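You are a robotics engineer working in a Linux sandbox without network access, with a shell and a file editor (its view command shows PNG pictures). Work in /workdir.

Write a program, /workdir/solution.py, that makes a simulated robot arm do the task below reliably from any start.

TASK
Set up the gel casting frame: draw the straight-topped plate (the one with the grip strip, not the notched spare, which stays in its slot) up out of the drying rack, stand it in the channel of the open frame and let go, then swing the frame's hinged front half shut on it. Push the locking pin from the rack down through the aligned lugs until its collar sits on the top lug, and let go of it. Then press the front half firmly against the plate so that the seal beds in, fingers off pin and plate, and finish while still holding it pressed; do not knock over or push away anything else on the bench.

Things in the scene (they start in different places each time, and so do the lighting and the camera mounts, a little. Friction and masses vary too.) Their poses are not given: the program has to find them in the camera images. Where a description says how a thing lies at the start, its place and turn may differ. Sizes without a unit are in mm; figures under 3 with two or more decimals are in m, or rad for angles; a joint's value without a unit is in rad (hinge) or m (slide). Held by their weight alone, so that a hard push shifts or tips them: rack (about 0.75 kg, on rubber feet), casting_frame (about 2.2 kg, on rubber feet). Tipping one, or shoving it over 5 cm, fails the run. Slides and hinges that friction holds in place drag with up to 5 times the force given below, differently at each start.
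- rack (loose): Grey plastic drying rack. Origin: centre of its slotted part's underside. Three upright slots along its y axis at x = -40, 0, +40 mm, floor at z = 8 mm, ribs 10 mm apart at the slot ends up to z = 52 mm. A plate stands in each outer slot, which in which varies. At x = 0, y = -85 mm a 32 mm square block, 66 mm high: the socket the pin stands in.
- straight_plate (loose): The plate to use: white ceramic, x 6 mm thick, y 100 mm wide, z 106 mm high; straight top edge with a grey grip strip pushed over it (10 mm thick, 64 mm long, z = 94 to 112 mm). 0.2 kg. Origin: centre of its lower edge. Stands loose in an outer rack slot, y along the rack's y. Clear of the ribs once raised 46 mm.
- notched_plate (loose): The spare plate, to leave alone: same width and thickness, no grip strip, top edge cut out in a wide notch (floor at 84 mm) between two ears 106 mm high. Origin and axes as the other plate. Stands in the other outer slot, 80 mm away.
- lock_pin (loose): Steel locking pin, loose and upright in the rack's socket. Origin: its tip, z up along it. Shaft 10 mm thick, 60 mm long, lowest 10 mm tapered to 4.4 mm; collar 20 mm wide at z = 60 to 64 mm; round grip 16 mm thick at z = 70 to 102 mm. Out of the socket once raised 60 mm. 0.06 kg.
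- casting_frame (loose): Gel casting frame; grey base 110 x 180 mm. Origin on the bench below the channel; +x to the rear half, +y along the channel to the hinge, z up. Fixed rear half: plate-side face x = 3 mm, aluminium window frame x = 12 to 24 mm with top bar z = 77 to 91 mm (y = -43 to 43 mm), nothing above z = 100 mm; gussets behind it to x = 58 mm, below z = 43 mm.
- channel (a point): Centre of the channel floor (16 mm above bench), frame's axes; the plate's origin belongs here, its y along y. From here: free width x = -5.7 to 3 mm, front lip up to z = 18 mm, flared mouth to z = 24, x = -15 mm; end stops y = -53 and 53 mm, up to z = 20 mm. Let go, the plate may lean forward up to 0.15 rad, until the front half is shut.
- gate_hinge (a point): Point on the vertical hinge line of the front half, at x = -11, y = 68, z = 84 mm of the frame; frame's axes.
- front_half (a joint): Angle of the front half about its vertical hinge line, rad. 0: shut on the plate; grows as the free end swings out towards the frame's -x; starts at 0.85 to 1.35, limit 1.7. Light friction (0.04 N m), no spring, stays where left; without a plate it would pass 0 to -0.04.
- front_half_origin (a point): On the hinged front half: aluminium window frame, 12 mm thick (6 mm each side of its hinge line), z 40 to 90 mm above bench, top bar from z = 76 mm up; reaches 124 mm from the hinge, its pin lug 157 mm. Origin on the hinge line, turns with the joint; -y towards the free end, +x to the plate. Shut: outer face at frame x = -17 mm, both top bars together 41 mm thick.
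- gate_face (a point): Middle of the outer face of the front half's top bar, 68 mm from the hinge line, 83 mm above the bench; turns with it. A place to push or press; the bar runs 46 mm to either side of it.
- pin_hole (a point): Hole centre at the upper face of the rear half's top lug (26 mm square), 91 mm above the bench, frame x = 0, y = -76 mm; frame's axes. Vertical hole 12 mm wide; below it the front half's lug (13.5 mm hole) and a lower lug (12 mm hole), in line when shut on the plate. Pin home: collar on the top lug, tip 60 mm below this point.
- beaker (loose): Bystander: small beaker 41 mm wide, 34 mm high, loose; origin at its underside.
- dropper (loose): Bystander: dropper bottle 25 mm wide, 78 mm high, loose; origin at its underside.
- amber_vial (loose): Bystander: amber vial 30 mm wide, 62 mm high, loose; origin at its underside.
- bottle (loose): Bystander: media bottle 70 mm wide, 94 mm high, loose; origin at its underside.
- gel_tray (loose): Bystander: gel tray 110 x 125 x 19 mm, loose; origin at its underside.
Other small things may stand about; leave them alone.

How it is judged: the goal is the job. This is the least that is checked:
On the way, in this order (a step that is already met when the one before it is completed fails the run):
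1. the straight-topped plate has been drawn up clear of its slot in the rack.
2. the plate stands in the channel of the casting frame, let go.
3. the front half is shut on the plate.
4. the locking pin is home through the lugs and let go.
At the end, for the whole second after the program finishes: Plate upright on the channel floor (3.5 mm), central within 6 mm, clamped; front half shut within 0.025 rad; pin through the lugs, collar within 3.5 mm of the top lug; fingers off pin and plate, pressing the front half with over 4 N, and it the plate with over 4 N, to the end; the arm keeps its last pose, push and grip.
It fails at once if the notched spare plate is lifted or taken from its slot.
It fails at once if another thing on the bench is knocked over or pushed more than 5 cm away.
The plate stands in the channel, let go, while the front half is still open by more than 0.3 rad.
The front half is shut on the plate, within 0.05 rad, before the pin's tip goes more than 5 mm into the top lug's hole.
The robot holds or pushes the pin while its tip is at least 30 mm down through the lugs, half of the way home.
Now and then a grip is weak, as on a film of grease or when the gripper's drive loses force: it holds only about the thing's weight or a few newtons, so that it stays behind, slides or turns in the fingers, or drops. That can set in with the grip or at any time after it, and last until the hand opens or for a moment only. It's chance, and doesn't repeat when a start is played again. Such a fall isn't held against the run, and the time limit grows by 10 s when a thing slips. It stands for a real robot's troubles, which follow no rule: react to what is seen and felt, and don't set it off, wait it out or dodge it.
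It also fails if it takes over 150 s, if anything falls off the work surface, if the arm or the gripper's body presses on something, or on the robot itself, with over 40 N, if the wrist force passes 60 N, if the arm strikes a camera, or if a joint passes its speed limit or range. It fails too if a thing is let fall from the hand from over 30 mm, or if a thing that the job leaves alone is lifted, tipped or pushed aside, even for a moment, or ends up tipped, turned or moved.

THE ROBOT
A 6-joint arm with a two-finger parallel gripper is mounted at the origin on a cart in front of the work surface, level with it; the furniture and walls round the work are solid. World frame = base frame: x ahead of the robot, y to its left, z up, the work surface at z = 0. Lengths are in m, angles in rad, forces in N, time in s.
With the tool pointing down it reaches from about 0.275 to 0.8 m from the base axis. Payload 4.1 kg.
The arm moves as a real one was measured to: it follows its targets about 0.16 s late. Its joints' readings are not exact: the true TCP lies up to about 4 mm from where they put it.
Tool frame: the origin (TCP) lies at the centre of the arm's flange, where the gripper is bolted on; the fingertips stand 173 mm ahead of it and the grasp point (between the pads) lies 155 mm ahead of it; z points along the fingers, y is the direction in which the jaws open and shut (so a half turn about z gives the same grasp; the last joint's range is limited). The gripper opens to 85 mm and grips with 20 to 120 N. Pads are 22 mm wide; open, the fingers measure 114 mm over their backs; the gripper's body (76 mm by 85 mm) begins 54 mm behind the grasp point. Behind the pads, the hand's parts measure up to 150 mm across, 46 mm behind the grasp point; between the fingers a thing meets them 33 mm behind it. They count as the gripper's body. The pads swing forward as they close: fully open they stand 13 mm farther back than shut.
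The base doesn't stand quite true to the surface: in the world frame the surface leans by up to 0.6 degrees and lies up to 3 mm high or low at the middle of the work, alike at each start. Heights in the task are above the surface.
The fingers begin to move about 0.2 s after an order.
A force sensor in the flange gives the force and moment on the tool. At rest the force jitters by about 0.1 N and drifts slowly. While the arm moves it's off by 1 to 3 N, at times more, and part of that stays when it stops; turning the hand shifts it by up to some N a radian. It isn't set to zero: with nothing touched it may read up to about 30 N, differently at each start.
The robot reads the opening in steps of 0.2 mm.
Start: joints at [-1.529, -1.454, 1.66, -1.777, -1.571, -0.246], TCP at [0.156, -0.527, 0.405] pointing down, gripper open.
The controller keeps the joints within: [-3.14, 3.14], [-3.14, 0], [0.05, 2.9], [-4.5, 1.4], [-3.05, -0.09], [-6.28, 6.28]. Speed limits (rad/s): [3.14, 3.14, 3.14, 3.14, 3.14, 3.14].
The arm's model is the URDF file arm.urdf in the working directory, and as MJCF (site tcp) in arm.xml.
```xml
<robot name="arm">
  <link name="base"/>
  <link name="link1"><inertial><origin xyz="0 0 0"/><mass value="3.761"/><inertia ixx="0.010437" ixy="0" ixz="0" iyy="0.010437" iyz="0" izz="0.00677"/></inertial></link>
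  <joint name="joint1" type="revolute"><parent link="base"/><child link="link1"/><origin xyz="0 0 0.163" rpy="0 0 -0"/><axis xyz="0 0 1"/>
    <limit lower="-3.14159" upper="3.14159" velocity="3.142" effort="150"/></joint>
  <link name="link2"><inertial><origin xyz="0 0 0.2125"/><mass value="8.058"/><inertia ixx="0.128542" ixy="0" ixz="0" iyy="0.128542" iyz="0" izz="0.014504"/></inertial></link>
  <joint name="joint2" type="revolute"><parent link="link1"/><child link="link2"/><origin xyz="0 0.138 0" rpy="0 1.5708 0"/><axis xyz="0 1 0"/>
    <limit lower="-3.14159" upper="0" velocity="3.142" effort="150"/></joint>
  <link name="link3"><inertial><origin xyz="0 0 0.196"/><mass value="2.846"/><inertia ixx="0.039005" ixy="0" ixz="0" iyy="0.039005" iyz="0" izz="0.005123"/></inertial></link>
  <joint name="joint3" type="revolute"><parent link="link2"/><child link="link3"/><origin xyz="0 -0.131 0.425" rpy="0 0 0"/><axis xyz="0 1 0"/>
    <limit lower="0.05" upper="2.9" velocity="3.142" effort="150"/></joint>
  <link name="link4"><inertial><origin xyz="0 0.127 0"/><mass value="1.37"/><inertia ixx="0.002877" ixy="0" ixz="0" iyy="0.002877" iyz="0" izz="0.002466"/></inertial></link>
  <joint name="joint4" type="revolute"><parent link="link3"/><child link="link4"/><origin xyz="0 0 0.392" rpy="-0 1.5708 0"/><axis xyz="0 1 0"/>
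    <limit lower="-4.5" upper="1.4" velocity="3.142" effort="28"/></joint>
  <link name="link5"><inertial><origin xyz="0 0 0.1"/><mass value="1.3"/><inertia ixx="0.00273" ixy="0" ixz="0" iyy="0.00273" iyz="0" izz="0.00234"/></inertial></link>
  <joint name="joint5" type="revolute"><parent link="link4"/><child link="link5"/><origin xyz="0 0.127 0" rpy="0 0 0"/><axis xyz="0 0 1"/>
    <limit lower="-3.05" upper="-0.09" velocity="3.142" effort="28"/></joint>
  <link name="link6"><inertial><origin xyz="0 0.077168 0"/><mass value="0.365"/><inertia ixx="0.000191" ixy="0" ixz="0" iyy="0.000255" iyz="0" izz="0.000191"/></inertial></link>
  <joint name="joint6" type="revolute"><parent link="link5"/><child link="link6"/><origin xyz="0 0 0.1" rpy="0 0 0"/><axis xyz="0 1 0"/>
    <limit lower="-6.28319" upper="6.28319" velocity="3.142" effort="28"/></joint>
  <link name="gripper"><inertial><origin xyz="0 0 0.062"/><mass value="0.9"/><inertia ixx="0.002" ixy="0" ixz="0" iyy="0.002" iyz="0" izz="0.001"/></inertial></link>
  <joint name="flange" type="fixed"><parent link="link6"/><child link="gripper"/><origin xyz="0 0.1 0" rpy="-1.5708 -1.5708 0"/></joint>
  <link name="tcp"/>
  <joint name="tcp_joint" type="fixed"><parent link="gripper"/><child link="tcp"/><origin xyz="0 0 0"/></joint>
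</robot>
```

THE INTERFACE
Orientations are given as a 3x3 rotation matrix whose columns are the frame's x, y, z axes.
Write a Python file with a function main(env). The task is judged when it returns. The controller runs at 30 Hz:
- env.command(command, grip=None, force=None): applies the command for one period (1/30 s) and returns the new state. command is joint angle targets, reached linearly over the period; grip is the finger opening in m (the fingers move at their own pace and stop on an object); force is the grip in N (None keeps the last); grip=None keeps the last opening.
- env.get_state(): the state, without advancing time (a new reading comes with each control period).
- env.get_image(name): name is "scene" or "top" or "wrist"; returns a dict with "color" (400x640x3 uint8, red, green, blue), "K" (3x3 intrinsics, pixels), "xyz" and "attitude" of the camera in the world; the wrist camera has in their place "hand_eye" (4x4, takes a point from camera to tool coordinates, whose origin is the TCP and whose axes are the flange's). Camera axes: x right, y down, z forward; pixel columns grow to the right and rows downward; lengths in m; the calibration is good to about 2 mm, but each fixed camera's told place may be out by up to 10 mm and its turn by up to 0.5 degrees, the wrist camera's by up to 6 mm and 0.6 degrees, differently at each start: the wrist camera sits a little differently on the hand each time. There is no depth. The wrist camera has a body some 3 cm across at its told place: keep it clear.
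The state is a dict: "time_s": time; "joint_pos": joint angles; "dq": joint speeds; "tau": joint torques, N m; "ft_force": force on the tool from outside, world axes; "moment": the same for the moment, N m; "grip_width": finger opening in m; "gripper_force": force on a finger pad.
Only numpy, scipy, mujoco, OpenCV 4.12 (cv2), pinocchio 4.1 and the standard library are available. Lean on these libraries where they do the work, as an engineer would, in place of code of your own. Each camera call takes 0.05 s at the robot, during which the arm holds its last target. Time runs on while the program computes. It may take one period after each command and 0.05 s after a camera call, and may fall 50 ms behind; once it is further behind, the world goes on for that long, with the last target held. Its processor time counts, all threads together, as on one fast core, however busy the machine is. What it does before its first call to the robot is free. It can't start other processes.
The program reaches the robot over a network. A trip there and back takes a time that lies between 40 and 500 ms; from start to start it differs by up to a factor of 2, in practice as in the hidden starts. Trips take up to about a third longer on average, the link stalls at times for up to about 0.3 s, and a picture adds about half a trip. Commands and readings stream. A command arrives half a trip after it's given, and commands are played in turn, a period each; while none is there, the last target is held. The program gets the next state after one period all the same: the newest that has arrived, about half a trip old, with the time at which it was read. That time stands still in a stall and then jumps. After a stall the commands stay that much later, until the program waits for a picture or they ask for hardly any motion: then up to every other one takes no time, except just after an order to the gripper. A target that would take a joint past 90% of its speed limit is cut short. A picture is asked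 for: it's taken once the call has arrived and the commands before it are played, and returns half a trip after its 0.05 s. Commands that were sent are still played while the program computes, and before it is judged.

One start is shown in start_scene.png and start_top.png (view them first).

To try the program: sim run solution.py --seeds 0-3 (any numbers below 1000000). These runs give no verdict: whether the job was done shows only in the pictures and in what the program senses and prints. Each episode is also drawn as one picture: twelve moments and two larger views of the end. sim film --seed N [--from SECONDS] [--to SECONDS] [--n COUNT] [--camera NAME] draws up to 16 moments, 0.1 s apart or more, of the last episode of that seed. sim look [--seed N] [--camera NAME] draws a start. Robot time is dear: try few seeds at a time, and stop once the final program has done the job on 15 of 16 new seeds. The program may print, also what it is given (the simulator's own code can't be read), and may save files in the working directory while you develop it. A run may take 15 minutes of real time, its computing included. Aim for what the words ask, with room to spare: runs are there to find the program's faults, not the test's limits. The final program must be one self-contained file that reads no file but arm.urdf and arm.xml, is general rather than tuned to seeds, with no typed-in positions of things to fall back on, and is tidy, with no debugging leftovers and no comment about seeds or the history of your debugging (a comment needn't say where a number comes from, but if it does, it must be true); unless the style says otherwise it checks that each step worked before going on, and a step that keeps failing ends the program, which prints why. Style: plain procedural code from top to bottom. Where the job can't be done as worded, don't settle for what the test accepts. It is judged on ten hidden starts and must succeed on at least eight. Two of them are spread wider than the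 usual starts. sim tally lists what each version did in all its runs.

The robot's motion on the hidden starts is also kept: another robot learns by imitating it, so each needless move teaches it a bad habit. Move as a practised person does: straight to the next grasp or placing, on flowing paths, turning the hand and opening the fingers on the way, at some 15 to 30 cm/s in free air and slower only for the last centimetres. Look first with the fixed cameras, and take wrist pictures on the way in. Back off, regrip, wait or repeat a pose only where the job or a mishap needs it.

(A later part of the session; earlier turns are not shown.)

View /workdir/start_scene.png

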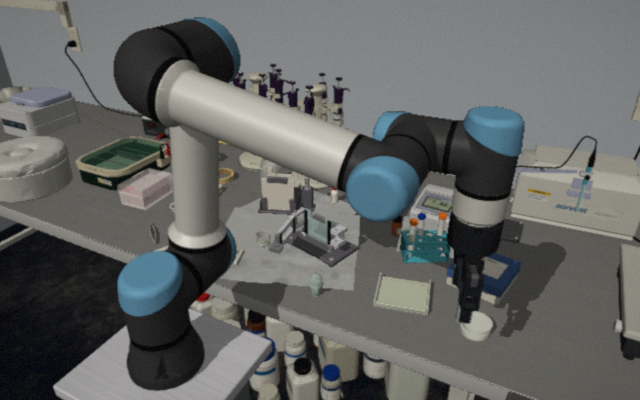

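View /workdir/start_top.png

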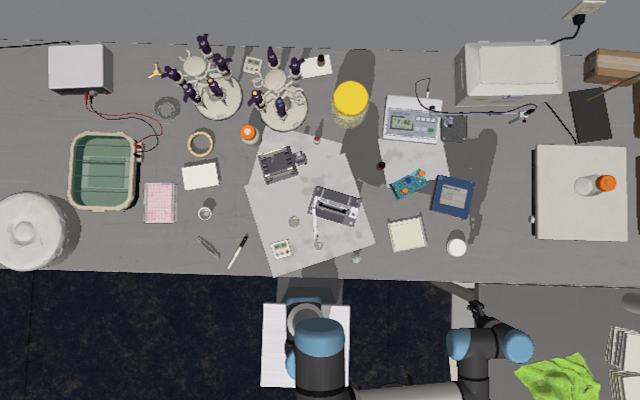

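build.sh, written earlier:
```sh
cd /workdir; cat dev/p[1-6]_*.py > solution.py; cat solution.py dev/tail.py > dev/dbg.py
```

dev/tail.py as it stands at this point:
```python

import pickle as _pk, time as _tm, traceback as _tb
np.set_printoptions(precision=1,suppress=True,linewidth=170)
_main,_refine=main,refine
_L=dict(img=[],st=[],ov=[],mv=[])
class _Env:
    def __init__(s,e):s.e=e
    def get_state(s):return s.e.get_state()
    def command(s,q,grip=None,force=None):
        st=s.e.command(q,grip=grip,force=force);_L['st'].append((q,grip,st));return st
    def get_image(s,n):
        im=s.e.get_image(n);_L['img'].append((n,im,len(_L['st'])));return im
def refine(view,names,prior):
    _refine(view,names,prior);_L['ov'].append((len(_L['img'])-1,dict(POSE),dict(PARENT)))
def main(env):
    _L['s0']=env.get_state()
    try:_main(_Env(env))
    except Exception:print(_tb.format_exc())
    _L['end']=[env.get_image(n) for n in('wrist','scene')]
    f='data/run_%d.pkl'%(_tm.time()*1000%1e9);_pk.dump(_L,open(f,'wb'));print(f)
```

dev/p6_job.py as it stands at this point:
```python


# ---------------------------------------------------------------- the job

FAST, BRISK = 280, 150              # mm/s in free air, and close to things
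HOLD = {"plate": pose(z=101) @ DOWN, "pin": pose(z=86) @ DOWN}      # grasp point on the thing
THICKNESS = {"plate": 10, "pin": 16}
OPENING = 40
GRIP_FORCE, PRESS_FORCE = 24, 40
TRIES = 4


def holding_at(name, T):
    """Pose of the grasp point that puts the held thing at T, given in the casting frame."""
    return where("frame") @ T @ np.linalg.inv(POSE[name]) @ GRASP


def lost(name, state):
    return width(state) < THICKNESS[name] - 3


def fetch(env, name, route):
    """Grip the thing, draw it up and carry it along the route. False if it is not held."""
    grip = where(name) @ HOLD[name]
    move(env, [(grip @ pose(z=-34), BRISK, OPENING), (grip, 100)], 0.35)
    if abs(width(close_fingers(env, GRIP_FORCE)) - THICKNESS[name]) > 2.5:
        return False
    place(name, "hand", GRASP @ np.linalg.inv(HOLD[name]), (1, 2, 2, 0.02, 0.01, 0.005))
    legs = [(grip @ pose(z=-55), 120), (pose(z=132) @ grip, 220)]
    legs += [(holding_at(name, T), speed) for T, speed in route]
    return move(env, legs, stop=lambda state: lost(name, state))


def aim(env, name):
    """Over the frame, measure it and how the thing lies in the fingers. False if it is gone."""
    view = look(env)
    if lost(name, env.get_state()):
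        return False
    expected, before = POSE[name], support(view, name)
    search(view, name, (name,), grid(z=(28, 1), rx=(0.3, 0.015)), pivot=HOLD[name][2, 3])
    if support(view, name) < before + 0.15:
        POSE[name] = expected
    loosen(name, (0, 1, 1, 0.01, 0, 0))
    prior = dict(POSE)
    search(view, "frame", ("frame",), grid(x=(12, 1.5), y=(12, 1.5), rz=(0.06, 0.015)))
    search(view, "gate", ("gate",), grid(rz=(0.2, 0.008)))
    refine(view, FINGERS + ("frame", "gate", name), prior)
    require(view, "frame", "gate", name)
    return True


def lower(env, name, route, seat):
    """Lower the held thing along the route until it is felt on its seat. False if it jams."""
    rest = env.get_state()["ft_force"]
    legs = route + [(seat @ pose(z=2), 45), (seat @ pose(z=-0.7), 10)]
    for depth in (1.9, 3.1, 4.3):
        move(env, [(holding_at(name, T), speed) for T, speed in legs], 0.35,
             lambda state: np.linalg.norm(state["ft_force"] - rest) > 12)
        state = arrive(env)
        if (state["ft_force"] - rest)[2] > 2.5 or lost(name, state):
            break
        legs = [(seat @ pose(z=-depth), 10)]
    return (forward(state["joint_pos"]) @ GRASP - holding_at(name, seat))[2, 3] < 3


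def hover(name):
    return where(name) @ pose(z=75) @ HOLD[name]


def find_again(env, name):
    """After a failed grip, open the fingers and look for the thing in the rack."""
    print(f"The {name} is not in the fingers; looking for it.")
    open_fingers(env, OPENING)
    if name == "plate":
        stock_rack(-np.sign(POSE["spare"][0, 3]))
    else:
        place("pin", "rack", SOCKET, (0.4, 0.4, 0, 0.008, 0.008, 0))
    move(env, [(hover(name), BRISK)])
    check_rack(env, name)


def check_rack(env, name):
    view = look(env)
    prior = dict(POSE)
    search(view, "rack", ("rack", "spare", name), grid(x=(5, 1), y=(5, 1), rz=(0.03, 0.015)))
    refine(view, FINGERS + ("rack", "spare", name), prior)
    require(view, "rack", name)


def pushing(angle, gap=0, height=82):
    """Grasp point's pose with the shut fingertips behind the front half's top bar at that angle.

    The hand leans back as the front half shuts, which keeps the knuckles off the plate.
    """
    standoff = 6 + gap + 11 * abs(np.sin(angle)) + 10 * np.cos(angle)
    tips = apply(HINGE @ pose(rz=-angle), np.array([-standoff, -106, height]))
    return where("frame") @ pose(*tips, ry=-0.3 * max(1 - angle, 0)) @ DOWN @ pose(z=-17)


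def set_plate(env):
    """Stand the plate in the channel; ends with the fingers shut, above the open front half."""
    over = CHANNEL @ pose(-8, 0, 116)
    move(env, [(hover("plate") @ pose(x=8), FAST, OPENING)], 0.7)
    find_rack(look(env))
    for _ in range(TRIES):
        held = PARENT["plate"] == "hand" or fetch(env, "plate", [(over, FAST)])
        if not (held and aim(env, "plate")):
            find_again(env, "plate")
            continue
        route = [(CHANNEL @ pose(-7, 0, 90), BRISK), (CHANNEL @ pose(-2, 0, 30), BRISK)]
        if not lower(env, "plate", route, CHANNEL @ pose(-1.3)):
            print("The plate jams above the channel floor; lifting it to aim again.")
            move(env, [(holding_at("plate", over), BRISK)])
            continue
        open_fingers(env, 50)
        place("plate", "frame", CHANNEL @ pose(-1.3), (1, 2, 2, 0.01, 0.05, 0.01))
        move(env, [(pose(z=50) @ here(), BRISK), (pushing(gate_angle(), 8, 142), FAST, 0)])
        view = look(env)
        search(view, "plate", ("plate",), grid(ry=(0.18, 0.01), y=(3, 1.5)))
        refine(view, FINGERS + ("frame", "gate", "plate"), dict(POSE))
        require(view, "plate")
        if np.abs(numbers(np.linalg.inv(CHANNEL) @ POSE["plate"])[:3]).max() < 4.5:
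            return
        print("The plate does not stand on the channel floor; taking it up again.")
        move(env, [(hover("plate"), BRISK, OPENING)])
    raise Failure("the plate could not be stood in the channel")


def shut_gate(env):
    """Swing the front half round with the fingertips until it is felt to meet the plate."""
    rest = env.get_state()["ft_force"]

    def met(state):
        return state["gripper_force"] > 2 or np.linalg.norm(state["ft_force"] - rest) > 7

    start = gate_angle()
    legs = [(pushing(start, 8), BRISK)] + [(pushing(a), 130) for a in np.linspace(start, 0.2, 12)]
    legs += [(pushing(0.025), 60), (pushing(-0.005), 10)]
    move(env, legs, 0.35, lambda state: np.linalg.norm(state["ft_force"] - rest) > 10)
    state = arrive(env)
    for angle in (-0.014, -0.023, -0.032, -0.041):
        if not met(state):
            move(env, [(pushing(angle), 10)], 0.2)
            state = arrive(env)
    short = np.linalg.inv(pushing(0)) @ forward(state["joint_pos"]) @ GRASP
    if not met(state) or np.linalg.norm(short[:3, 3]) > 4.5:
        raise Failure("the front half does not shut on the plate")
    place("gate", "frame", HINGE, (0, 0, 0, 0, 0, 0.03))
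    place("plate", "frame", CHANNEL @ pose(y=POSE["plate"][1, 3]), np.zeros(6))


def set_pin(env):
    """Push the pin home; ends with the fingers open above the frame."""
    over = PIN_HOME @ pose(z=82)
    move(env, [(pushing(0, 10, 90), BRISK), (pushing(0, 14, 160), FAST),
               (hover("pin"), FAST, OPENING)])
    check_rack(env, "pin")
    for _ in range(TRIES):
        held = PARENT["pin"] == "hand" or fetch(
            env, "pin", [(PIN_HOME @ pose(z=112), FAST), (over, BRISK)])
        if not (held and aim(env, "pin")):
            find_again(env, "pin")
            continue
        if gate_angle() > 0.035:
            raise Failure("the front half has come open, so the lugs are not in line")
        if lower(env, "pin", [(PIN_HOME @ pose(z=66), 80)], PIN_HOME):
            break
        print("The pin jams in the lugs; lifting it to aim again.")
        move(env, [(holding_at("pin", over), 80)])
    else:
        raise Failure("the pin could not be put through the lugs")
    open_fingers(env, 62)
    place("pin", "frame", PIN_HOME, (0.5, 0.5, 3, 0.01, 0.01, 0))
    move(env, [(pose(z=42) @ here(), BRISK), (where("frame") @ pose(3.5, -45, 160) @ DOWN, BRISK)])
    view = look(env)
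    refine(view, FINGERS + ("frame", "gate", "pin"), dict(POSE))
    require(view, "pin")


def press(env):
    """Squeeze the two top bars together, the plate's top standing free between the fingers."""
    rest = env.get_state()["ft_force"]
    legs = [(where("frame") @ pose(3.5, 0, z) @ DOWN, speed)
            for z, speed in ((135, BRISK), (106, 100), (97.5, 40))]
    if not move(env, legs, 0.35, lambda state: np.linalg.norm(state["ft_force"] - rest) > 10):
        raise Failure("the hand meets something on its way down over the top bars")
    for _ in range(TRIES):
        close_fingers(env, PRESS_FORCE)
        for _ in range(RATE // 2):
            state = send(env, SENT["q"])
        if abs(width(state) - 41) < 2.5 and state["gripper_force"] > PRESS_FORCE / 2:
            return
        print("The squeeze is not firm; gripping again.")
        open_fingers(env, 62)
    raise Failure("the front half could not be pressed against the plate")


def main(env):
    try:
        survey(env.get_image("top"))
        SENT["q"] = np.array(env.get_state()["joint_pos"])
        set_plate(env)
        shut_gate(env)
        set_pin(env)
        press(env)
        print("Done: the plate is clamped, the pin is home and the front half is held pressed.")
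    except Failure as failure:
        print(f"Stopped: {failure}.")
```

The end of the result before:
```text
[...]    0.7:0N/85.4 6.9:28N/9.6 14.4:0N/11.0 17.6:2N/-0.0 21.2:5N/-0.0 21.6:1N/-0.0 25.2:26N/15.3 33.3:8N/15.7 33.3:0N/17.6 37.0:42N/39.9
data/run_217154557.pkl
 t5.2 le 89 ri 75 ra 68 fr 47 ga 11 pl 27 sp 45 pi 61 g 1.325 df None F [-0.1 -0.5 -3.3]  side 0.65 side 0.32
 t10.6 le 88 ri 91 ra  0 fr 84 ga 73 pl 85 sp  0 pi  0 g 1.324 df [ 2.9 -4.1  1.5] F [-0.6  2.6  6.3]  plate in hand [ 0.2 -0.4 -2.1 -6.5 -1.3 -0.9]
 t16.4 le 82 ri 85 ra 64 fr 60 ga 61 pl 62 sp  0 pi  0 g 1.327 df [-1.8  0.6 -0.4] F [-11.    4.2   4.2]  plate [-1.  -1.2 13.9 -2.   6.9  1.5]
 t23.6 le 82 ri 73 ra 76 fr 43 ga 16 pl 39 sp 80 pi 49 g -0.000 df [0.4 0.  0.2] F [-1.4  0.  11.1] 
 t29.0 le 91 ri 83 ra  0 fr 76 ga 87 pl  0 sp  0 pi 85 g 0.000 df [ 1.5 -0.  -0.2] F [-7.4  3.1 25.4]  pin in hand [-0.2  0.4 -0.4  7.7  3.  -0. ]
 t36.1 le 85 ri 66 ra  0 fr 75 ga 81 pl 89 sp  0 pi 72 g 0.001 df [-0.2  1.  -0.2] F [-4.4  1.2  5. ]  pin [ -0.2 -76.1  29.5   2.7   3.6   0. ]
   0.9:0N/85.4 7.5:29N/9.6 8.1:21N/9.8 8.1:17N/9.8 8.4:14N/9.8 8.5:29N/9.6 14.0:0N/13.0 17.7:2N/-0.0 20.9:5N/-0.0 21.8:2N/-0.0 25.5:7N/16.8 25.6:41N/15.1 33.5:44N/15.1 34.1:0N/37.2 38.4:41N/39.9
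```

```bash
cd /workdir; python dev/show.py data/run_217151592.pkl 35.5 38 3; cp /tmp/a.png /tmp/a0.png;  python dev/show.py data/run_217154557.pkl 7.3 8.8 2
```

View /tmp/a0.png

View /workdir/pics/film_12_1.png

```text
1 t5.0 left 0.92 right 0.79 rack 0.73 frame 0.00 gate 0.00 plate 0.51 spare 0.51 pin 0.57 | gate 0.980 cam [82.4 10.7 35.2] frame [ 656.8 -168.5   -0.    -0.1   -5.2  -96.2]
      plate@rack [ 41.2  -0.1   8.    0.  -12.7  -8.3] pin@rack [  0.1 -85.    6.   -1.6  -0.    0. ]
2 t10.6 left 0.82 right 0.89 rack 0.00 frame 0.86 gate 0.83 plate 0.76 spare 0.00 pin 0.00 | gate 0.992 cam [82.1 10.7 34.7] frame [ 659.3 -173.    -0.1    1.4   -9.1 -103.4]
      plate@hand [ 0.4  0.8 -1.7  3.9 -2.4  1.8] pin@rack [  0.1 -85.    6.   -2.7   1.5  -0. ]
3 t17.0 left 0.86 right 0.90 rack 0.00 frame 0.59 gate 0.65 plate 0.69 spare 0.00 pin 0.00 | gate 0.993 cam [82.  10.8 34.7] frame [ 658.4 -172.3   -1.2    3.   -10.2 -101.9]
      plate@frame [-1.1 -2.1 15.5 -2.  -1.9 -2.2] pin@rack [  0.1 -85.    6.   -3.    1.8  -0. ]
4 t23.6 left 0.93 right 0.71 rack 0.69 frame 0.44 gate 0.00 plate 0.00 spare 0.96 pin 0.70 | gate -0.000 cam [82.  10.8 34.6] frame [ 658.5 -172.3   -1.1    2.9  -10.2 -101.6]
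      plate@frame [ 0.  -2.1 16.   0.   0.   0. ] pin@rack [  0.1 -85.    6.   -2.5   2.2  -0. ]
5 t29.1 left 0.92 right 0.85 rack 0.00 frame 0.77 gate 0.88 plate 0.00 spare 0.00 pin 0.69 | gate 0.006 cam [82.  10.6 34.6] frame [ 660.2 -173.1   -1.     3.   -10.   -97.7]
      plate@frame [ 0.  -2.1 16.   0.   0.   0. ] pin@hand [ 0.8  0.5 -0.1 11.2 -8.  -0. ]
6 t34.6 left 0.87 right 0.74 rack 0.00 frame 0.81 gate 0.85 plate 0.27 spare 0.00 pin 0.68 | gate 0.007 cam [82.1 10.6 34.7] frame [ 660.1 -172.2   -1.2    3.3   -9.8  -98.2]
      plate@frame [ 0.  -2.1 16.   0.   0.   0. ] pin@frame [ -0.1 -76.1  29.7  -0.4   2.7   0. ]
35.58 [ 3.5  0.  98.4] [  3.6 -14.  142.1] [-2.7 -1.6 -0.7] 62.0 0.0
35.69 [ 3.5  0.  97.5] [  3.6  -6.5 136.3] [-1.8 -1.4  0.9] 62.0 0.0
35.80 [ 3.5  0.  97.5] [  3.6  -2.1 128.2] [-2.3 -1.   0.5] 62.0 0.0
35.89 [ 3.5  0.  97.5] [  3.6  -0.7 119.8] [-2.7 -2.4  0.2] 62.0 0.0
35.99 [ 3.5  0.  97.5] [  3.5  -0.2 111.3] [-2.8 -2.   0.2] 62.0 0.0
36.09 [ 3.5  0.  97.5] [  3.5  -0.  104.8] [-2.8 -1.3 -1.6] 62.0 0.0
36.18 [ 3.5  0.  97.5] [  3.5  -0.  100.9] [-2.8 -1.7  0.4] 62.0 0.0
36.30 [ 3.5  0.  97.5] [ 3.4  0.  98.4] [-3.  -1.3 -0. ] 62.0 0.0
36.37 [ 3.5  0.  97.5] [ 3.5  0.  97.9] [-2.7 -1.9  0. ] 62.0 0.0
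36.47 [ 3.5  0.  97.5] [ 3.5  0.  97.6] [-2.7 -1.9  0.1] 62.0 0.0
36.61 [ 3.5  0.  97.5] [ 3.5  0.  97.5] [-2.7 -1.8 -0.1] 45.2 0.0
36.68 [ 3.5  0.  97.5] [ 3.2 -0.  97.8] [-10.1  -1.2   6.2] 39.9 41.6
36.79 [ 3.5  0.  97.5] [ 3.2 -0.  97.8] [-9.9 -1.5  6.9] 39.9 41.8
36.92 [ 3.5  0.  97.5] [ 3.2 -0.  97.8] [-10.   -1.4   6.9] 39.9 41.8
37.00 [ 3.5  0.  97.5] [ 3.2 -0.  97.8] [-9.8 -1.4  6.7] 39.9 41.8
37.11 [ 3.5  0.  97.5] [ 3.2 -0.  97.8] [-9.8 -1.1  7.1] 39.9 41.8
37.20 [ 3.5  0.  97.5] [ 3.2 -0.  97.8] [-9.4 -1.3  6.8] 39.9 41.8
1 t5.2 left 0.89 right 0.75 rack 0.68 frame 0.47 gate 0.11 plate 0.27 spare 0.45 pin 0.61 | gate 1.325 cam [79.2  7.2 29.5] frame [ 553.5 -155.3   -2.7   -2.1    0.8 -218.1]
      plate@rack [38.9  0.5  8.   0.  14.4  1.2] pin@rack [ -0.3 -85.2   6.    8.5  -9.5   0. ]
2 t10.6 left 0.88 right 0.91 rack 0.00 frame 0.84 gate 0.73 plate 0.85 spare 0.00 pin 0.00 | gate 1.324 cam [78.7  6.8 28.9] frame [ 555.5 -160.    -1.2   -1.3  -11.9 -220.3]
      plate@hand [ 0.2 -0.4 -2.1 -6.5 -1.3 -0.9] pin@rack [ -0.1 -85.1   6.    6.3  -5.6   0. ]
3 t16.4 left 0.82 right 0.85 rack 0.64 frame 0.60 gate 0.61 plate 0.62 spare 0.00 pin 0.00 | gate 1.327 cam [78.9  6.4 29. ] frame [ 553.9 -159.    -1.7    0.2  -10.5 -220.9]
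      plate@frame [-1.  -1.2 13.9 -2.   6.9  1.5] pin@rack [ -0.1 -85.1   6.    6.1  -5.2   0. ]
4 t23.6 left 0.82 right 0.73 rack 0.76 frame 0.43 gate 0.16 plate 0.39 spare 0.80 pin 0.49 | gate -0.000 cam [78.8  6.4 29. ] frame [ 554.2 -159.    -1.5   -0.1  -11.  -220.9]
      plate@frame [ 0.  -1.2 16.   0.   0.   0. ] pin@rack [ -0.1 -85.    6.    6.   -4.3   0. ]
5 t29.0 left 0.91 right 0.83 rack 0.00 frame 0.76 gate 0.87 plate 0.00 spare 0.00 pin 0.85 | gate 0.000 cam [78.8  6.4 29.1] frame [ 555.7 -159.4   -1.7    0.8  -11.6 -217.8]
      plate@frame [ 0.  -1.2 16.   0.   0.   0. ] pin@hand [-0.2  0.4 -0.4  7.7  3.  -0. ]
6 t36.1 left 0.85 right 0.66 rack 0.00 frame 0.75 gate 0.81 plate 0.89 spare 0.00 pin 0.72 | gate 0.001 cam [78.9  6.3 29.2] frame [ 555.7 -158.4   -1.9    2.   -10.9 -216.1]
      plate@frame [ 0.  -1.2 16.   0.   0.   0. ] pin@frame [ -0.2 -76.1  29.5   2.7   3.6   0. ]
7.39 [-16.6 223.  108.1] [-16.6 223.  108.2] [ 1.1 -0.2  0.5] 20.4 0.0
7.47 [-16.6 223.  108.1] [-16.6 223.  108.2] [ 0.8 -0.2  1.9] 9.6 28.5
7.51 [-16.6 223.  108.1] [-16.6 223.  108.2] [0.7 0.  1. ] 9.6 28.6
7.57 [-16.6 223.  108.1] [-16.6 223.  108.2] [ 0.6 -0.1  1.5] 9.6 28.6
7.67 [-16.6 223.  108.3] [-16.6 223.  108.2] [ 0.5 -0.4  1.2] 9.6 28.6
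7.73 [-16.6 223.  109.2] [-16.6 223.  108.2] [ 0.5 -0.2  1.4] 9.6 28.6
7.81 [-16.6 223.  111.7] [-16.6 223.  108.2] [ 0.5 -0.3  1.3] 9.6 28.6
7.86 [-16.5 223.  116.2] [-16.6 223.  108.2] [ 0.5 -0.3  1.2] 9.6 28.6
7.90 [-16.5 223.1 122.6] [-16.6 223.  108.2] [ 0.7 -0.1  1.2] 9.6 28.6
7.97 [-16.5 223.1 130.2] [-16.6 223.  108.2] [ 0.7 -0.3  1.2] 9.6 28.6
8.05 [-16.4 223.1 138.2] [-16.6 223.  108.2] [ 0.8 -0.2  1.1] 9.6 28.6
8.10 [-16.4 223.1 146.3] [-16.6 223.  108.2] [ 0.5 -0.4  0.6] 9.8 21.5
8.17 [-16.3 223.1 155.2] [-16.6 223.  108.2] [ 0.5 -0.4  0.9] 9.8 15.4
8.28 [-16.2 223.2 165.5] [-16.6 223.  108.2] [ 0.8 -0.1 -0.2] 9.8 14.9
8.32 [-16.1 223.2 177.4] [-16.7 223.  108.3] [ 0.6  0.3 -1.4] 9.8 14.8
8.38 [-15.9 223.3 190.9] [-16.7 223.  109. ] [ 0.9 -0.2 -1.5] 9.8 14.4
8.47 [-15.7 223.1 205.1] [-16.7 223.  112. ] [ 0.1 -0.3 -1.6] 9.8 13.0
8.54 [-15.4 221.3 218.3] [-16.7 223.  116. ] [ 0.1 -0.2 -2.8] 9.6 29.2
8.61 [-15.1 216.2 228.7] [-16.7 223.  121.7] [ 0.4 -0.9 -2.8] 9.6 29.2
8.68 [-14.8 206.2 235.2] [-16.6 223.1 128.6] [ 0.6 -0.4 -2.3] 9.6 29.2
8.74 [-14.3 191.8 238. ] [-16.5 223.1 136.1] [-0.1 -0.5 -3.3] 9.6 29.2
```

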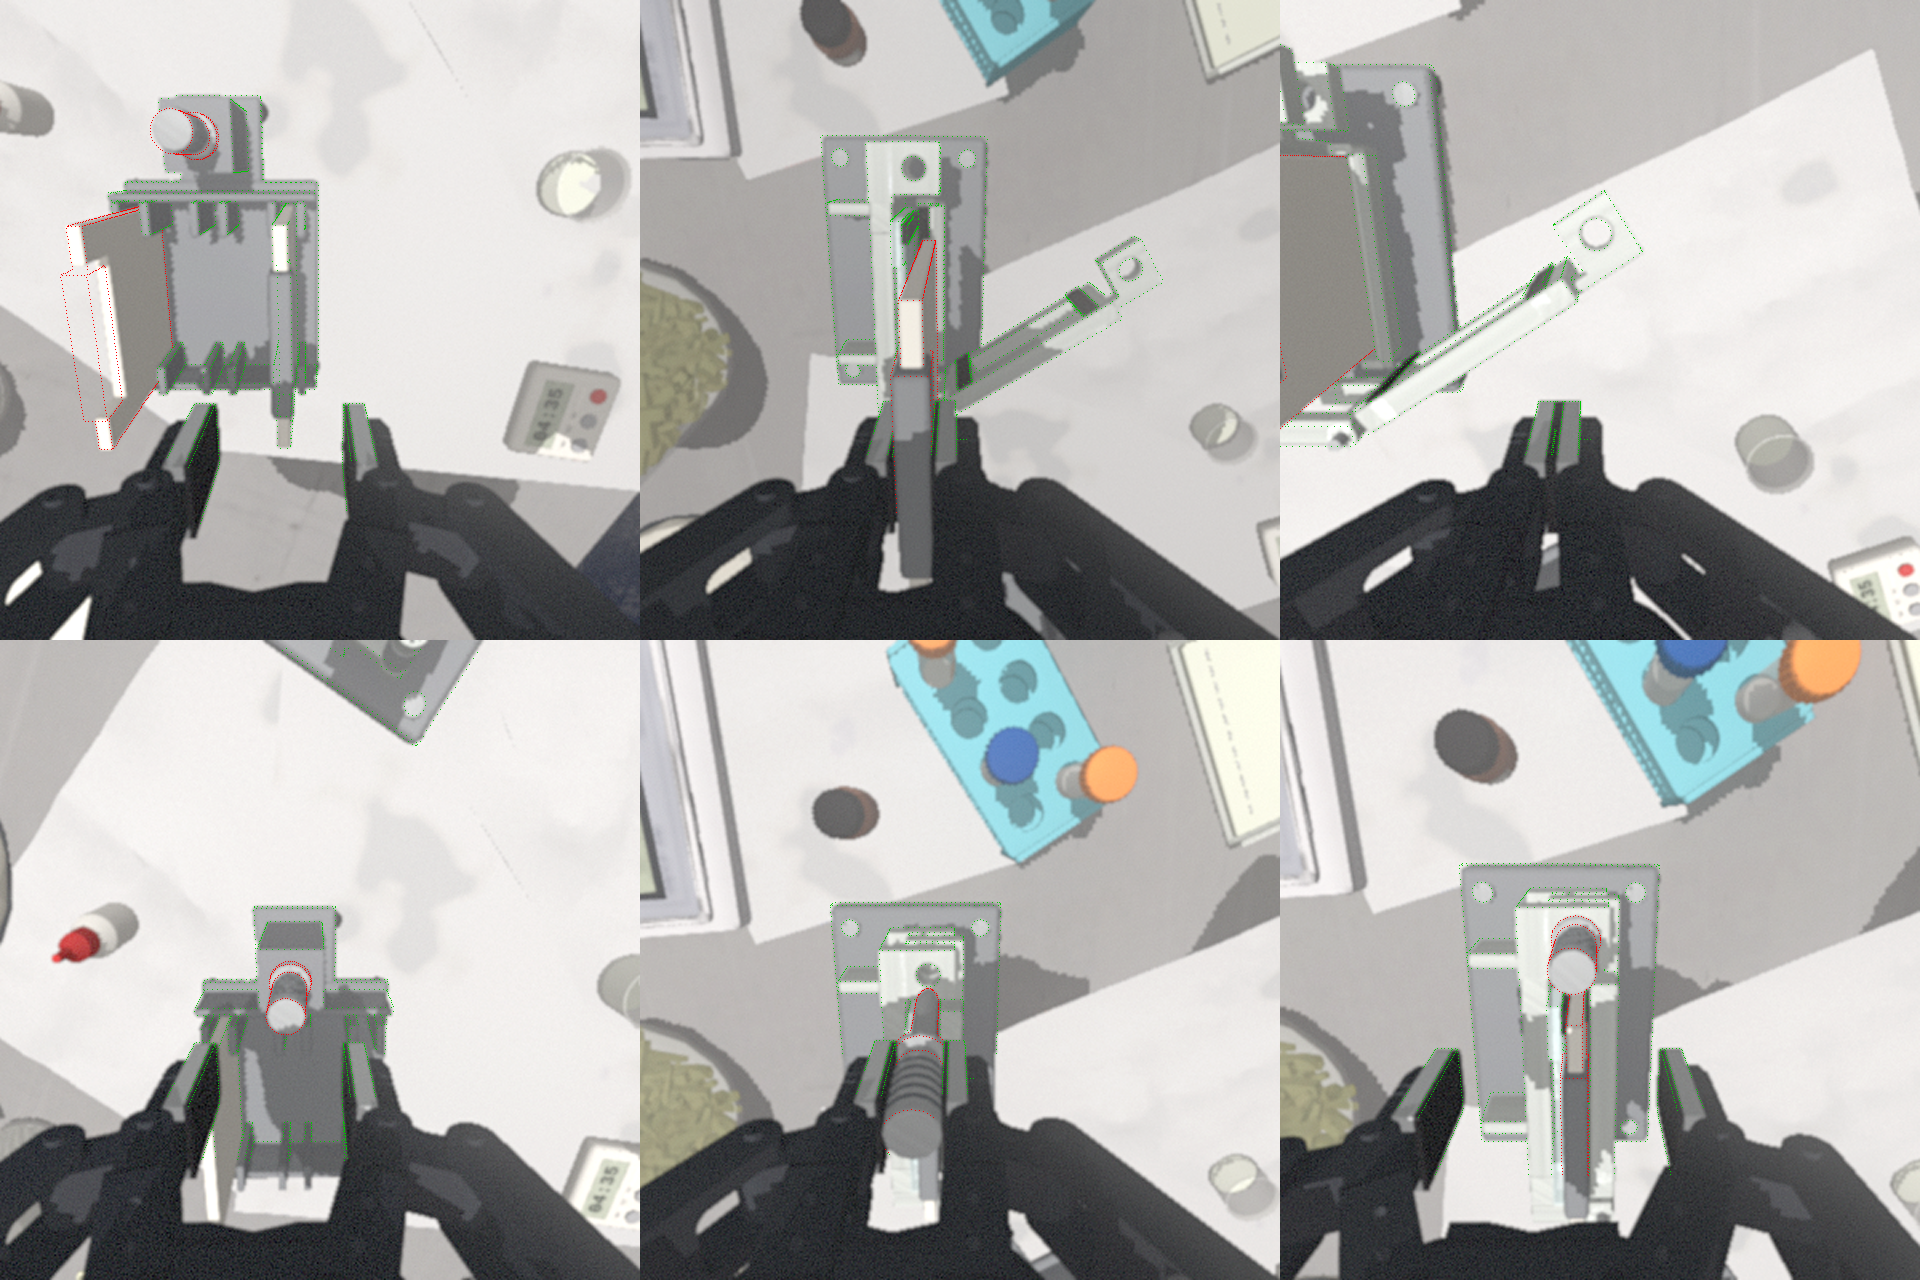

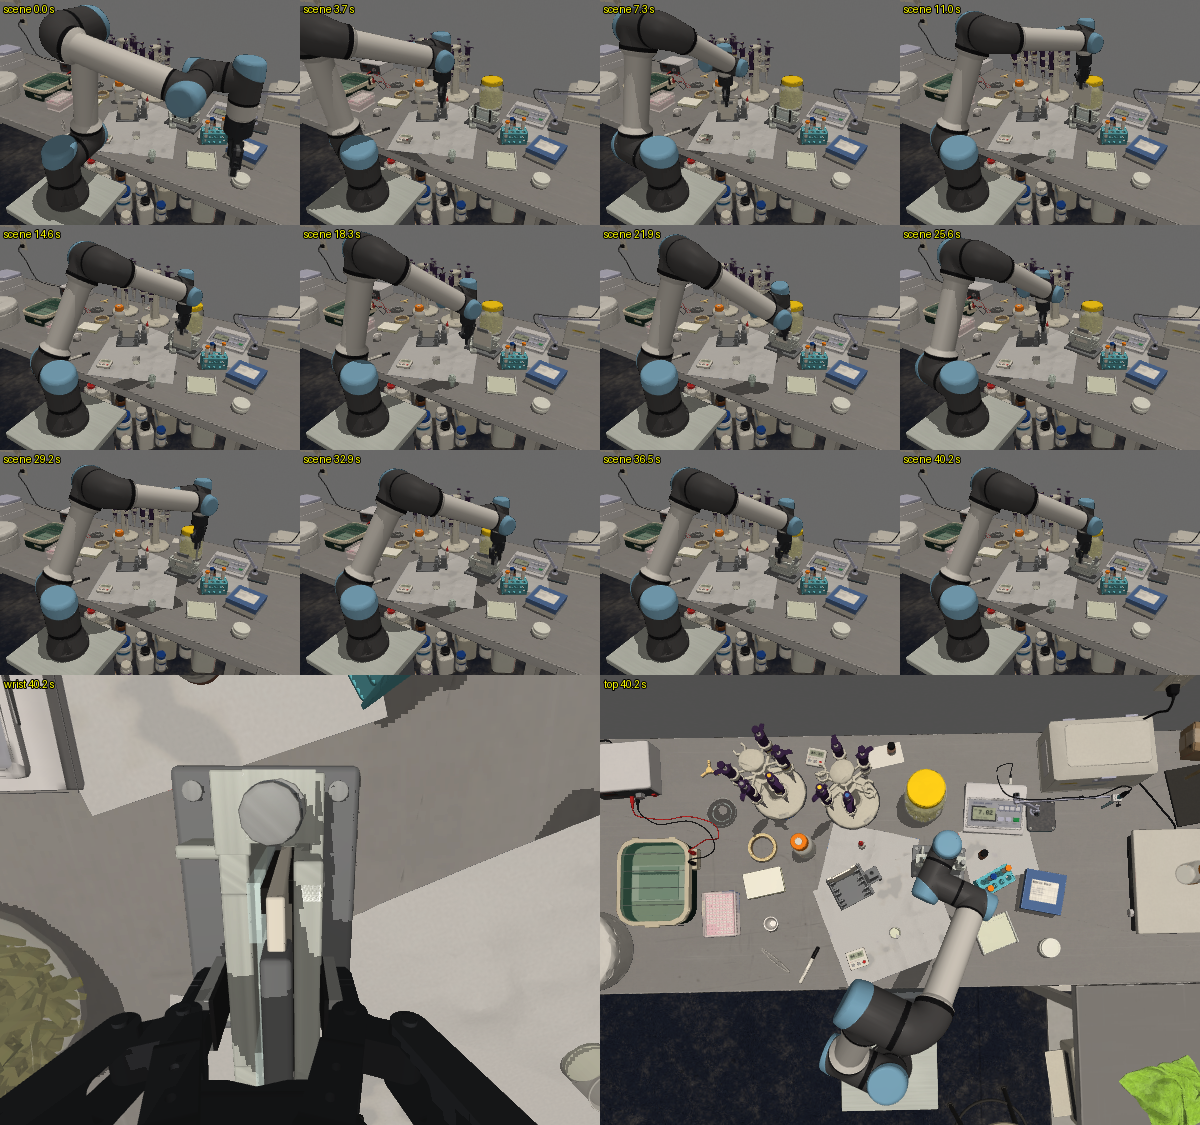

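```bash
cd /workdir; python dev/show.py data/run_217154557.pkl 30.5 34 4 | grep -v '^[1-6] t\|^  ';  python dev/show.py data/run_217153146.pkl 20 21.8 3 | grep -v '^[1-6] t\|^  '
sed -i 's/ + 10 \* np.cos(angle)/ + 10.8 * np.cos(angle)/; s/open_fingers(env, 62)/open_fingers(env, 56)/' dev/p6_job.py
python - <<'E'
s=open('dev/tail.py').read().replace("def main(env):","_fr=find_rack\ndef find_rack(v):\n    try:_fr(v)\n    finally:_L['ov'].append((len(_L['img'])-1,dict(POSE),dict(PARENT)))\ndef main(env):");open('dev/tail.py','w').write(s)
E
sh dev/build.sh; sim run dev/dbg.py --seeds 5-10 | grep -v 'drawn\|printed'; python dev/summ.py 6
```

```text
30.63 [ -0.  -76.5 133.1] [ -0.1 -76.5 165.3] [-0.3  1.1  0.2] 15.1 40.5
30.77 [ -0.  -76.6 127.1] [ -0.1 -76.5 159.3] [0.2 0.6 0.4] 15.1 40.5
30.90 [ -0.  -76.6 121.5] [ -0.1 -76.5 153.3] [-0.4  0.2 -0.1] 15.1 40.5
30.98 [ -0.  -76.6 118.7] [ -0.1 -76.5 149.9] [-0.9  0.1 -0.4] 15.1 40.5
31.16 [ -0.  -76.6 117.4] [ -0.1 -76.5 141.7] [0.4 0.2 0. ] 15.1 40.5
31.28 [ -0.  -76.6 117. ] [ -0.  -76.5 136.1] [ 0.3 -0.2  0.1] 15.1 40.5
31.42 [ -0.  -76.6 117. ] [ -0.1 -76.5 130.1] [0.2 0.5 0. ] 15.1 40.5
31.48 [ -0.  -76.6 117. ] [ -0.1 -76.5 127.5] [-0.3  0.4  0.1] 15.1 40.5
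31.69 [ -0.  -76.6 117. ] [ -0.1 -76.5 120.1] [-0.1  0.2 -0.1] 15.1 40.5
31.82 [ -0.  -76.6 117. ] [ -0.1 -76.5 118.2] [-0.4  0.5 -0. ] 15.1 40.5
31.92 [ -0.  -76.6 117. ] [ -0.1 -76.5 117.4] [ 0.  -0.1  0.2] 15.1 40.5
32.07 [ -0.  -76.6 117. ] [ -0.1 -76.5 117. ] [-0.4  0.1  1.1] 15.1 40.6
32.23 [ -0.  -76.6 116.9] [ -0.  -76.5 117. ] [-0.6  0.1  1.4] 15.1 40.6
32.36 [ -0.  -76.6 116.2] [ -0.  -76.5 117. ] [-0.5  0.2  1.2] 15.1 40.6
32.48 [ -0.  -76.6 115.8] [ -0.  -76.5 117. ] [-0.8  0.2  1.2] 15.1 40.6
32.58 [ -0.  -76.6 115.8] [ -0.  -76.5 117. ] [-0.4  0.1  1.4] 15.1 40.6
32.67 [ -0.  -76.6 115.7] [ -0.  -76.5 117. ] [-0.6  0.1  1.3] 15.1 40.6
32.89 [ -0.  -76.6 115. ] [  0.  -76.5 116.9] [-1.2  0.1  3.2] 15.1 41.0
33.02 [ -0.  -76.6 114.6] [  0.2 -76.6 116.8] [-2.2  0.7  9.1] 15.1 42.1
33.15 [ -0.  -76.6 114.6] [  0.3 -76.6 116.7] [-3.4  1.  12.3] 15.1 42.6
33.24 [ -0.  -76.6 114.6] [  0.3 -76.7 116.7] [-3.3  1.2 12.6] 15.1 42.7
33.42 [ -0.  -76.6 114.6] [  0.4 -76.7 116.6] [-4.2  1.9 16. ] 15.1 43.4
33.56 [ -0.  -76.6 114.6] [  0.6 -76.7 116.5] [-6.4  2.7 22.9] 15.1 44.6
33.70 [ -0.  -76.6 114.6] [  0.6 -76.8 116.4] [-7.5  2.9 25.5] 15.3 45.1
33.83 [ -0.  -76.6 114.6] [  0.6 -76.7 116.4] [-7.6  2.8 25.7] 15.3 45.1
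33.84 [ -0.  -76.6 114.6] [  0.6 -76.7 116.4] [-7.4  3.  25.6] 15.3 45.1
20.05 [-32.1 -38.2  98.6] [-32.8 -37.8  98.4] [-3.2  1.8 -0.7] -0.0 1.0
20.12 [-32.1 -38.2  98.6] [-32.6 -37.8  98.4] [-3.4  2.  -0.6] -0.0 1.0
20.25 [-32.1 -38.2  98.6] [-32.3 -37.9  98.4] [-3.5  2.2 -0.7] -0.0 1.0
20.36 [-32.1 -38.2  98.6] [-32.3 -37.9  98.4] [-3.9  1.9 -0.7] -0.0 1.0
20.41 [-31.7 -38.2  98.6] [-32.3 -37.9  98.4] [-3.4  2.  -1. ] -0.0 1.0
20.54 [-31.3 -38.3  98.6] [-32.3 -37.9  98.4] [-3.2  2.  -1.1] -0.0 1.0
20.63 [-31.2 -38.3  98.6] [-32.3 -37.9  98.4] [-3.8  2.  -0.7] -0.0 1.0
20.73 [-31.1 -38.3  98.6] [-32.3 -37.9  98.4] [-3.9  1.7 -1.3] -0.0 1.0
20.85 [-30.5 -38.4  98.6] [-32.  -37.9  98.4] [-3.5  1.8 -0.9] -0.0 1.0
20.94 [-30.4 -38.4  98.6] [-31.8 -37.9  98.3] [-5.7  2.3  0.1] -0.0 2.0
21.05 [-30.4 -38.4  98.6] [-31.7 -37.9  98.3] [-7.6  2.9  1.3] -0.0 3.0
21.14 [-30.6 -38.4  98.7] [-31.6 -37.9  98.3] [-9.   2.9  1.6] -0.0 3.8
21.24 [-32.5 -38.3 100.1] [-31.4 -38.   98.3] [-13.7   3.    4.2] -0.0 6.1
21.35 [-37.4 -38.1 106.8] [-31.1 -38.   98.3] [-12.7   2.7   3.7] -0.0 5.8
21.45 [-42.9 -37.9 122.9] [-31.  -38.   98.2] [-12.7   2.3   3.6] -0.0 5.7
21.54 [-47.1 -36.6 145.7] [-31.1 -38.1  98.3] [-10.4   2.8   2. ] -0.0 4.7
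21.65 [-53.  -30.  164.9] [-32.  -38.2  99.4] [-0.9 -0.6 -0.2] -0.0 0.0
21.75 [-64.1 -14.7 173.5] [-35.3 -38.2 103.8] [-1.  -0.6 -0.9] 0.0 0.0
seed 5: ran (42.76 s, 0.8 s of it while the program computed)
  peaks (forces smoothed over 0.04 s; joint_speed as a share of its limit): {'wrist_N': 21.44, 'joint_speed': 0.28}
    Done: the plate is clamped, the pin is home and the front half is held pressed.
    data/run_217519107.pkl
seed 6: ran (40.63 s, 0.83 s of it while the program computed)
  peaks (forces smoothed over 0.04 s; joint_speed as a share of its limit): {'wrist_N': 22.8, 'joint_speed': 0.26}
    Done: the plate is clamped, the pin is home and the front half is held pressed.
    data/run_217518056.pkl
seed 7: ran (37.38 s, 0.78 s of it while the program computed)
  peaks (forces smoothed over 0.04 s; joint_speed as a share of its limit): {'wrist_N': 29.92, 'joint_speed': 0.27}
    Done: the plate is clamped, the pin is home and the front half is held pressed.
    data/run_217513950.pkl
seed 8: ran (37.79 s, 0.8 s of it while the program computed)
  peaks (forces smoothed over 0.04 s; joint_speed as a share of its limit): {'wrist_N': 16.34, 'joint_speed': 0.24}
    Done: the plate is clamped, the pin is home and the front half is held pressed.
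    data/run_217516215.pkl
seed 9: ran (40.58 s, 0.72 s of it while the program computed)
  peaks (forces smoothed over 0.04 s; joint_speed as a share of its limit): {'wrist_N': 22.77, 'joint_speed': 0.23}
    Done: the plate is clamped, the pin is home and the front half is held pressed.
    data/run_217565079.pkl
seed 10: ran (40.49 s, 0.76 s of it while the program computed)
  peaks (forces smoothed over 0.04 s; joint_speed as a share of its limit): {'wrist_N': 21.58, 'joint_speed': 0.28}
    Done: the plate is clamped, the pin is home and the front half is held pressed.
    data/run_217564751.pkl
6 run
data/run_217513950.pkl
 t5.0 le 85 ri 83 ra 79 fr  0 ga  0 pl 63 sp 84 pi 68 g 0.935 df None F [ 1.4  0.  -4.5]  side 0.71 side 0.45
 t10.3 le 89 ri 87 ra  0 fr 84 ga 79 pl 84 sp  0 pi  0 g 0.934 df [-2.3 -0.6 -1.5] F [-2.6  6.4 19.6]  plate in hand [ 0.3 -0.4 -0.6 -3.2 -3.4  0.4]
 t15.6 le 87 ri 83 ra  0 fr 72 ga 79 pl 70 sp  0 pi  0 g 0.937 df [ 0.1  0.  -1.1] F [-10.    3.5   4.9]  plate [-1.8 -0.3 16.   0.7 -8.4  5.2]
 t21.8 le 93 ri 79 ra 74 fr 55 ga 37 pl 60 sp 93 pi 71 g -0.000 df [ 0.2 -0.1  0.3] F [ 0.2  1.9 -1.6] 
 t26.9 le 88 ri 85 ra  0 fr 75 ga 79 pl  0 sp  0 pi 62 g 0.008 df [ 0.6  0.8 -0.4] F [-9.2  5.9 29.2]  pin in hand [ 0.  -0.5 -0.1 -9.2  3.4  0. ]
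 t32.2 le 85 ri 77 ra  0 fr 74 ga 92 pl 62 sp  0 pi 81 g 0.006 df [-0.1 -0.2 -0.3] F [-5.5  1.   7.5]  pin [  0.  -76.2  30.9   0.1  -5.7   0. ]
   0.7:0N/85.4 7.1:28N/9.6 12.9:31N/9.6 13.5:0N/12.1 16.8:1N/-0.0 19.2:4N/-0.0 19.9:1N/-0.0 23.5:26N/15.3 29.8:29N/15.3 30.3:1N/17.6 30.4:2N/22.3 34.1:41N/39.9
data/run_217516215.pkl
 t4.9 le 84 ri 74 ra 76 fr  0 ga  0 pl 78 sp 86 pi 73 g 0.905 df None F [-3.1  2.4 -2.8]  side 0.59 side 0.81
 t10.1 le 88 ri 87 ra 50 fr 84 ga 76 pl 75 sp  0 pi  0 g 0.928 df [-0.6 -3.8 -1.7] F [-2.  -1.2 17.3]  plate in hand [-0.4  0.2 -1.5 10.4  3.8 -2.9]
 t16.4 le 85 ri 89 ra  0 fr 65 ga 76 pl 74 sp  0 pi  0 g 0.930 df [-1.1 -0.1 -1.2] F [-11.3   4.    2.3]  plate [-1.  -0.6 15.1  2.2  5.4  4.9]
 t22.8 le 90 ri 73 ra 67 fr 48 ga  0 pl  0 sp 78 pi 51 g -0.000 df [ 0.  -0.2 -0. ] F [-2.4  0.8 10.2] 
 t27.9 le 91 ri 83 ra  0 fr 77 ga 63 pl  0 sp  0 pi 77 g 0.005 df [ 1.9  0.2 -0. ] F [-4.4  4.3 15.6]  pin in hand [ 0.  -0.4  0.1 -2.   1.5  0. ]
 t32.9 le 86 ri 75 ra  0 fr 78 ga 93 pl 74 sp  0 pi 65 g 0.005 df [-0.1  0.5  0.5] F [-3.9  1.7  8.2]  pin [ -0.2 -76.1  29.7   1.5   1.1   0. ]
   0.7:0N/85.4 7.0:28N/9.6 14.2:31N/9.6 14.3:4N/10.2 14.4:0N/15.5 17.5:1N/-0.0 20.5:4N/-0.0 21.0:1N/-0.0 24.5:7N/16.8 24.5:39N/15.3 31.2:3N/18.7 31.2:2N/22.3 34.8:42N/39.9
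data/run_217518056.pkl
 t5.1 le 83 ri 81 ra 64 fr 58 ga 41 pl 83 sp 87 pi 72 g 0.905 df None F [ 1.3  0.9 -3.4]  side 0.56 side 0.85
 t10.3 le 91 ri 89 ra  0 fr 81 ga 83 pl 82 sp  0 pi  0 g 0.914 df [-0.4 -3.3 -0.8] F [-1.9 -2.1 16.7]  plate in hand [-0.2 -0.1 -1.4  6.   2.3 -0.7]
 t16.7 le 89 ri 91 ra  0 fr 74 ga 80 pl 69 sp  0 pi  0 g 0.917 df [-1.4  0.3 -1.3] F [-11.8   3.2   6.4]  plate [-1.3 -1.3 16.3  0.2 -0.   3.3]
 t23.8 le 89 ri 83 ra 63 fr 42 ga 44 pl 29 sp 73 pi 66 g -0.000 df [ 0.2 -0.1  0.1] F [ 1.   0.9 -2.4] 
 t28.9 le 81 ri 81 ra  0 fr 82 ga 91 pl  0 sp  0 pi 77 g 0.005 df [ 2.  -0.1  0.3] F [-9.2  4.4 21.7]  pin in hand [-0.   0.4 -0.7  3.6  1.3 -0. ]
 t35.3 le 82 ri 83 ra  0 fr 75 ga 83 pl 65 sp  0 pi 59 g 0.005 df [0.1 0.4 0.7] F [-18.3   1.1  17.2]  pin [ -0.2 -76.2  30.6   3.1  -1.7   0. ]
   0.8:0N/85.4 7.2:1N/10.4 7.2:27N/9.6 14.2:30N/9.6 14.5:0N/11.0 21.2:1N/-0.0 21.4:4N/-0.0 22.0:0N/-0.0 25.7:26N/15.3 33.4:3N/17.6 33.5:3N/22.3 33.5:0N/27.2 37.2:10N/41.6 37.2:41N/39.9
data/run_217519107.pkl
 t5.6 le 84 ri 87 ra 72 fr 72 ga  0 pl 61 sp 89 pi 70 g 0.995 df None F [-0.4  0.9 -3.3]  side 0.58 side 0.71
 t11.2 le 90 ri 89 ra  0 fr 87 ga 86 pl 80 sp  0 pi  0 g 0.989 df [-0.3 -3.2 -0.6] F [-4.4 -0.  21.3]  plate in hand [ 0.1  1.3 -1.9  3.   1.1 -2.3]
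 t17.8 le 82 ri 89 ra  0 fr 66 ga 79 pl 71 sp  0 pi  0 g 0.992 df [-0.1 -0.1 -0.9] F [-12.7   3.3   6. ]  plate [-1.7 -1.4 15.6 -1.8 -1.4  3.9]
 t26.0 le 88 ri 80 ra 69 fr 35 ga 50 pl 40 sp 55 pi 59 g -0.000 df [0.2 0.  0.1] F [ 1.6 -0.5 -2.6] 
 t31.4 le 88 ri 84 ra  0 fr 81 ga 80 pl  0 sp  0 pi 81 g 0.004 df [ 1.7  0.4 -0.3] F [-4.6  0.8 21.6]  pin in hand [ 0.1  0.6 -0.1  5.5 -0.7  0. ]
 t37.1 le 90 ri 71 ra  0 fr 78 ga 90 pl 91 sp  0 pi 78 g 0.003 df [-0.2  0.7 -0.1] F [-10.7   0.7  13.6]  pin [  0.  -76.   31.5   3.5   0.2   0. ]
   0.9:0N/85.4 7.8:29N/9.6 15.3:31N/9.6 15.6:0N/13.2 19.2:2N/-0.0 22.8:5N/-0.0 23.9:2N/-0.0 27.9:26N/15.3 35.1:2N/16.6 35.2:3N/18.7 35.2:1N/23.6 39.1:40N/40.1
data/run_217564751.pkl
 t5.3 le 91 ri 75 ra 79 fr  0 ga  0 pl 53 sp 82 pi 63 g 1.295 df None F [ 1.5 -0.4  6. ]  side 0.62 side 0.47
 t10.9 le 88 ri 94 ra  0 fr 87 ga 79 pl 75 sp  0 pi  0 g 1.279 df [ 1.6 -1.6 -2.4] F [-2.6  6.  17.8]  plate in hand [ 0.3  0.5 -0.8  0.9 -2.3 -0.1]
 t16.6 le 88 ri 91 ra 14 fr 74 ga 69 pl 73 sp  0 pi  0 g 1.281 df [-0.4  0.1 -0.8] F [-14.6   4.8   7.9]  plate [-1.2 -0.4 14.8 -1.8  9.3 -1.7]
 t23.6 le 92 ri 69 ra 72 fr 48 ga 61 pl 98 sp 89 pi 52 g -0.000 df [ 0.2 -0.3  0.3] F [-2.3  0.9  4.8] 
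 t29.0 le 92 ri 85 ra  0 fr 77 ga 91 pl  0 sp  0 pi 60 g 0.006 df [ 1.1  0.3 -0.4] F [-4.8  1.4 21.8]  pin in hand [-0.1 -0.2  0.  -2.3  6.2 -0. ]
 t34.8 le 84 ri 72 ra  0 fr 81 ga 95 pl 49 sp  0 pi 67 g 0.006 df [-0.1  0.4 -0.3] F [-11.6   5.3  13.7]  pin [ -0.1 -75.9  30.3  -3.5  -0.3   0. ]
   0.9:0N/85.4 7.4:28N/9.6 13.4:30N/9.6 14.2:2N/10.2 20.5:1N/-0.0 20.7:4N/-0.0 21.1:7N/-0.0 21.6:4N/-0.0 21.7:1N/-0.0 25.4:10N/15.5 25.5:26N/15.3 26.5:22N/15.3 32.8:7N/17.0 32.9:0N/30.2 36.9:40N/40.1
data/run_217565079.pkl
 t5.0 le 84 ri 75 ra 74 fr 17 ga 47 pl 86 sp 82 pi 73 g 1.250 df None F [ 1.1  0.6 -4.1]  side 0.55 side 0.85
 t10.2 le 81 ri 70 ra 58 fr 79 ga 75 pl 75 sp  0 pi  0 g 1.246 df [-1.6 -3.2  1.6] F [-1.2 -0.8  3.6]  plate in hand [ -0.3  -1.6  -0.6 -14.4   4.9  -0.5]
 t16.5 le 65 ri 67 ra  9 fr 70 ga 64 pl 76 sp  0 pi  0 g 1.249 df [-0.3  0.2 -0.4] F [-14.3   4.9   6.7]  plate [-1.4 -2.4 15.6 -1.3  3.3 -0.2]
 t24.0 le 80 ri 75 ra 67 fr 38 ga 31 pl 12 sp 66 pi 63 g -0.000 df [0.4 0.3 0. ] F [ 0.7  1.9 -2. ] 
 t29.1 le 71 ri 67 ra  0 fr 79 ga 84 pl  0 sp  0 pi 87 g 0.005 df [ 1.2 -0.   0.3] F [-6.2 13.7 17.1]  pin in hand [-0.2  0.4  0.6 -2.9  2.3 -0. ]
 t35.5 le 78 ri 81 ra  0 fr 70 ga 76 pl 61 sp  0 pi 65 g 0.007 df [ 0.3  1.1 -0.4] F [-15.    9.1  23.9]  pin [ -0.5 -76.   30.7   1.1  -8.4   0. ]
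   0.7:0N/85.4 7.0:28N/9.6 14.4:0N/11.0 19.2:1N/-0.0 20.8:4N/-0.0 21.1:6N/-0.0 21.9:2N/-0.0 25.7:9N/15.5 25.8:26N/15.3 33.6:1N/17.6 37.4:40N/39.9
```

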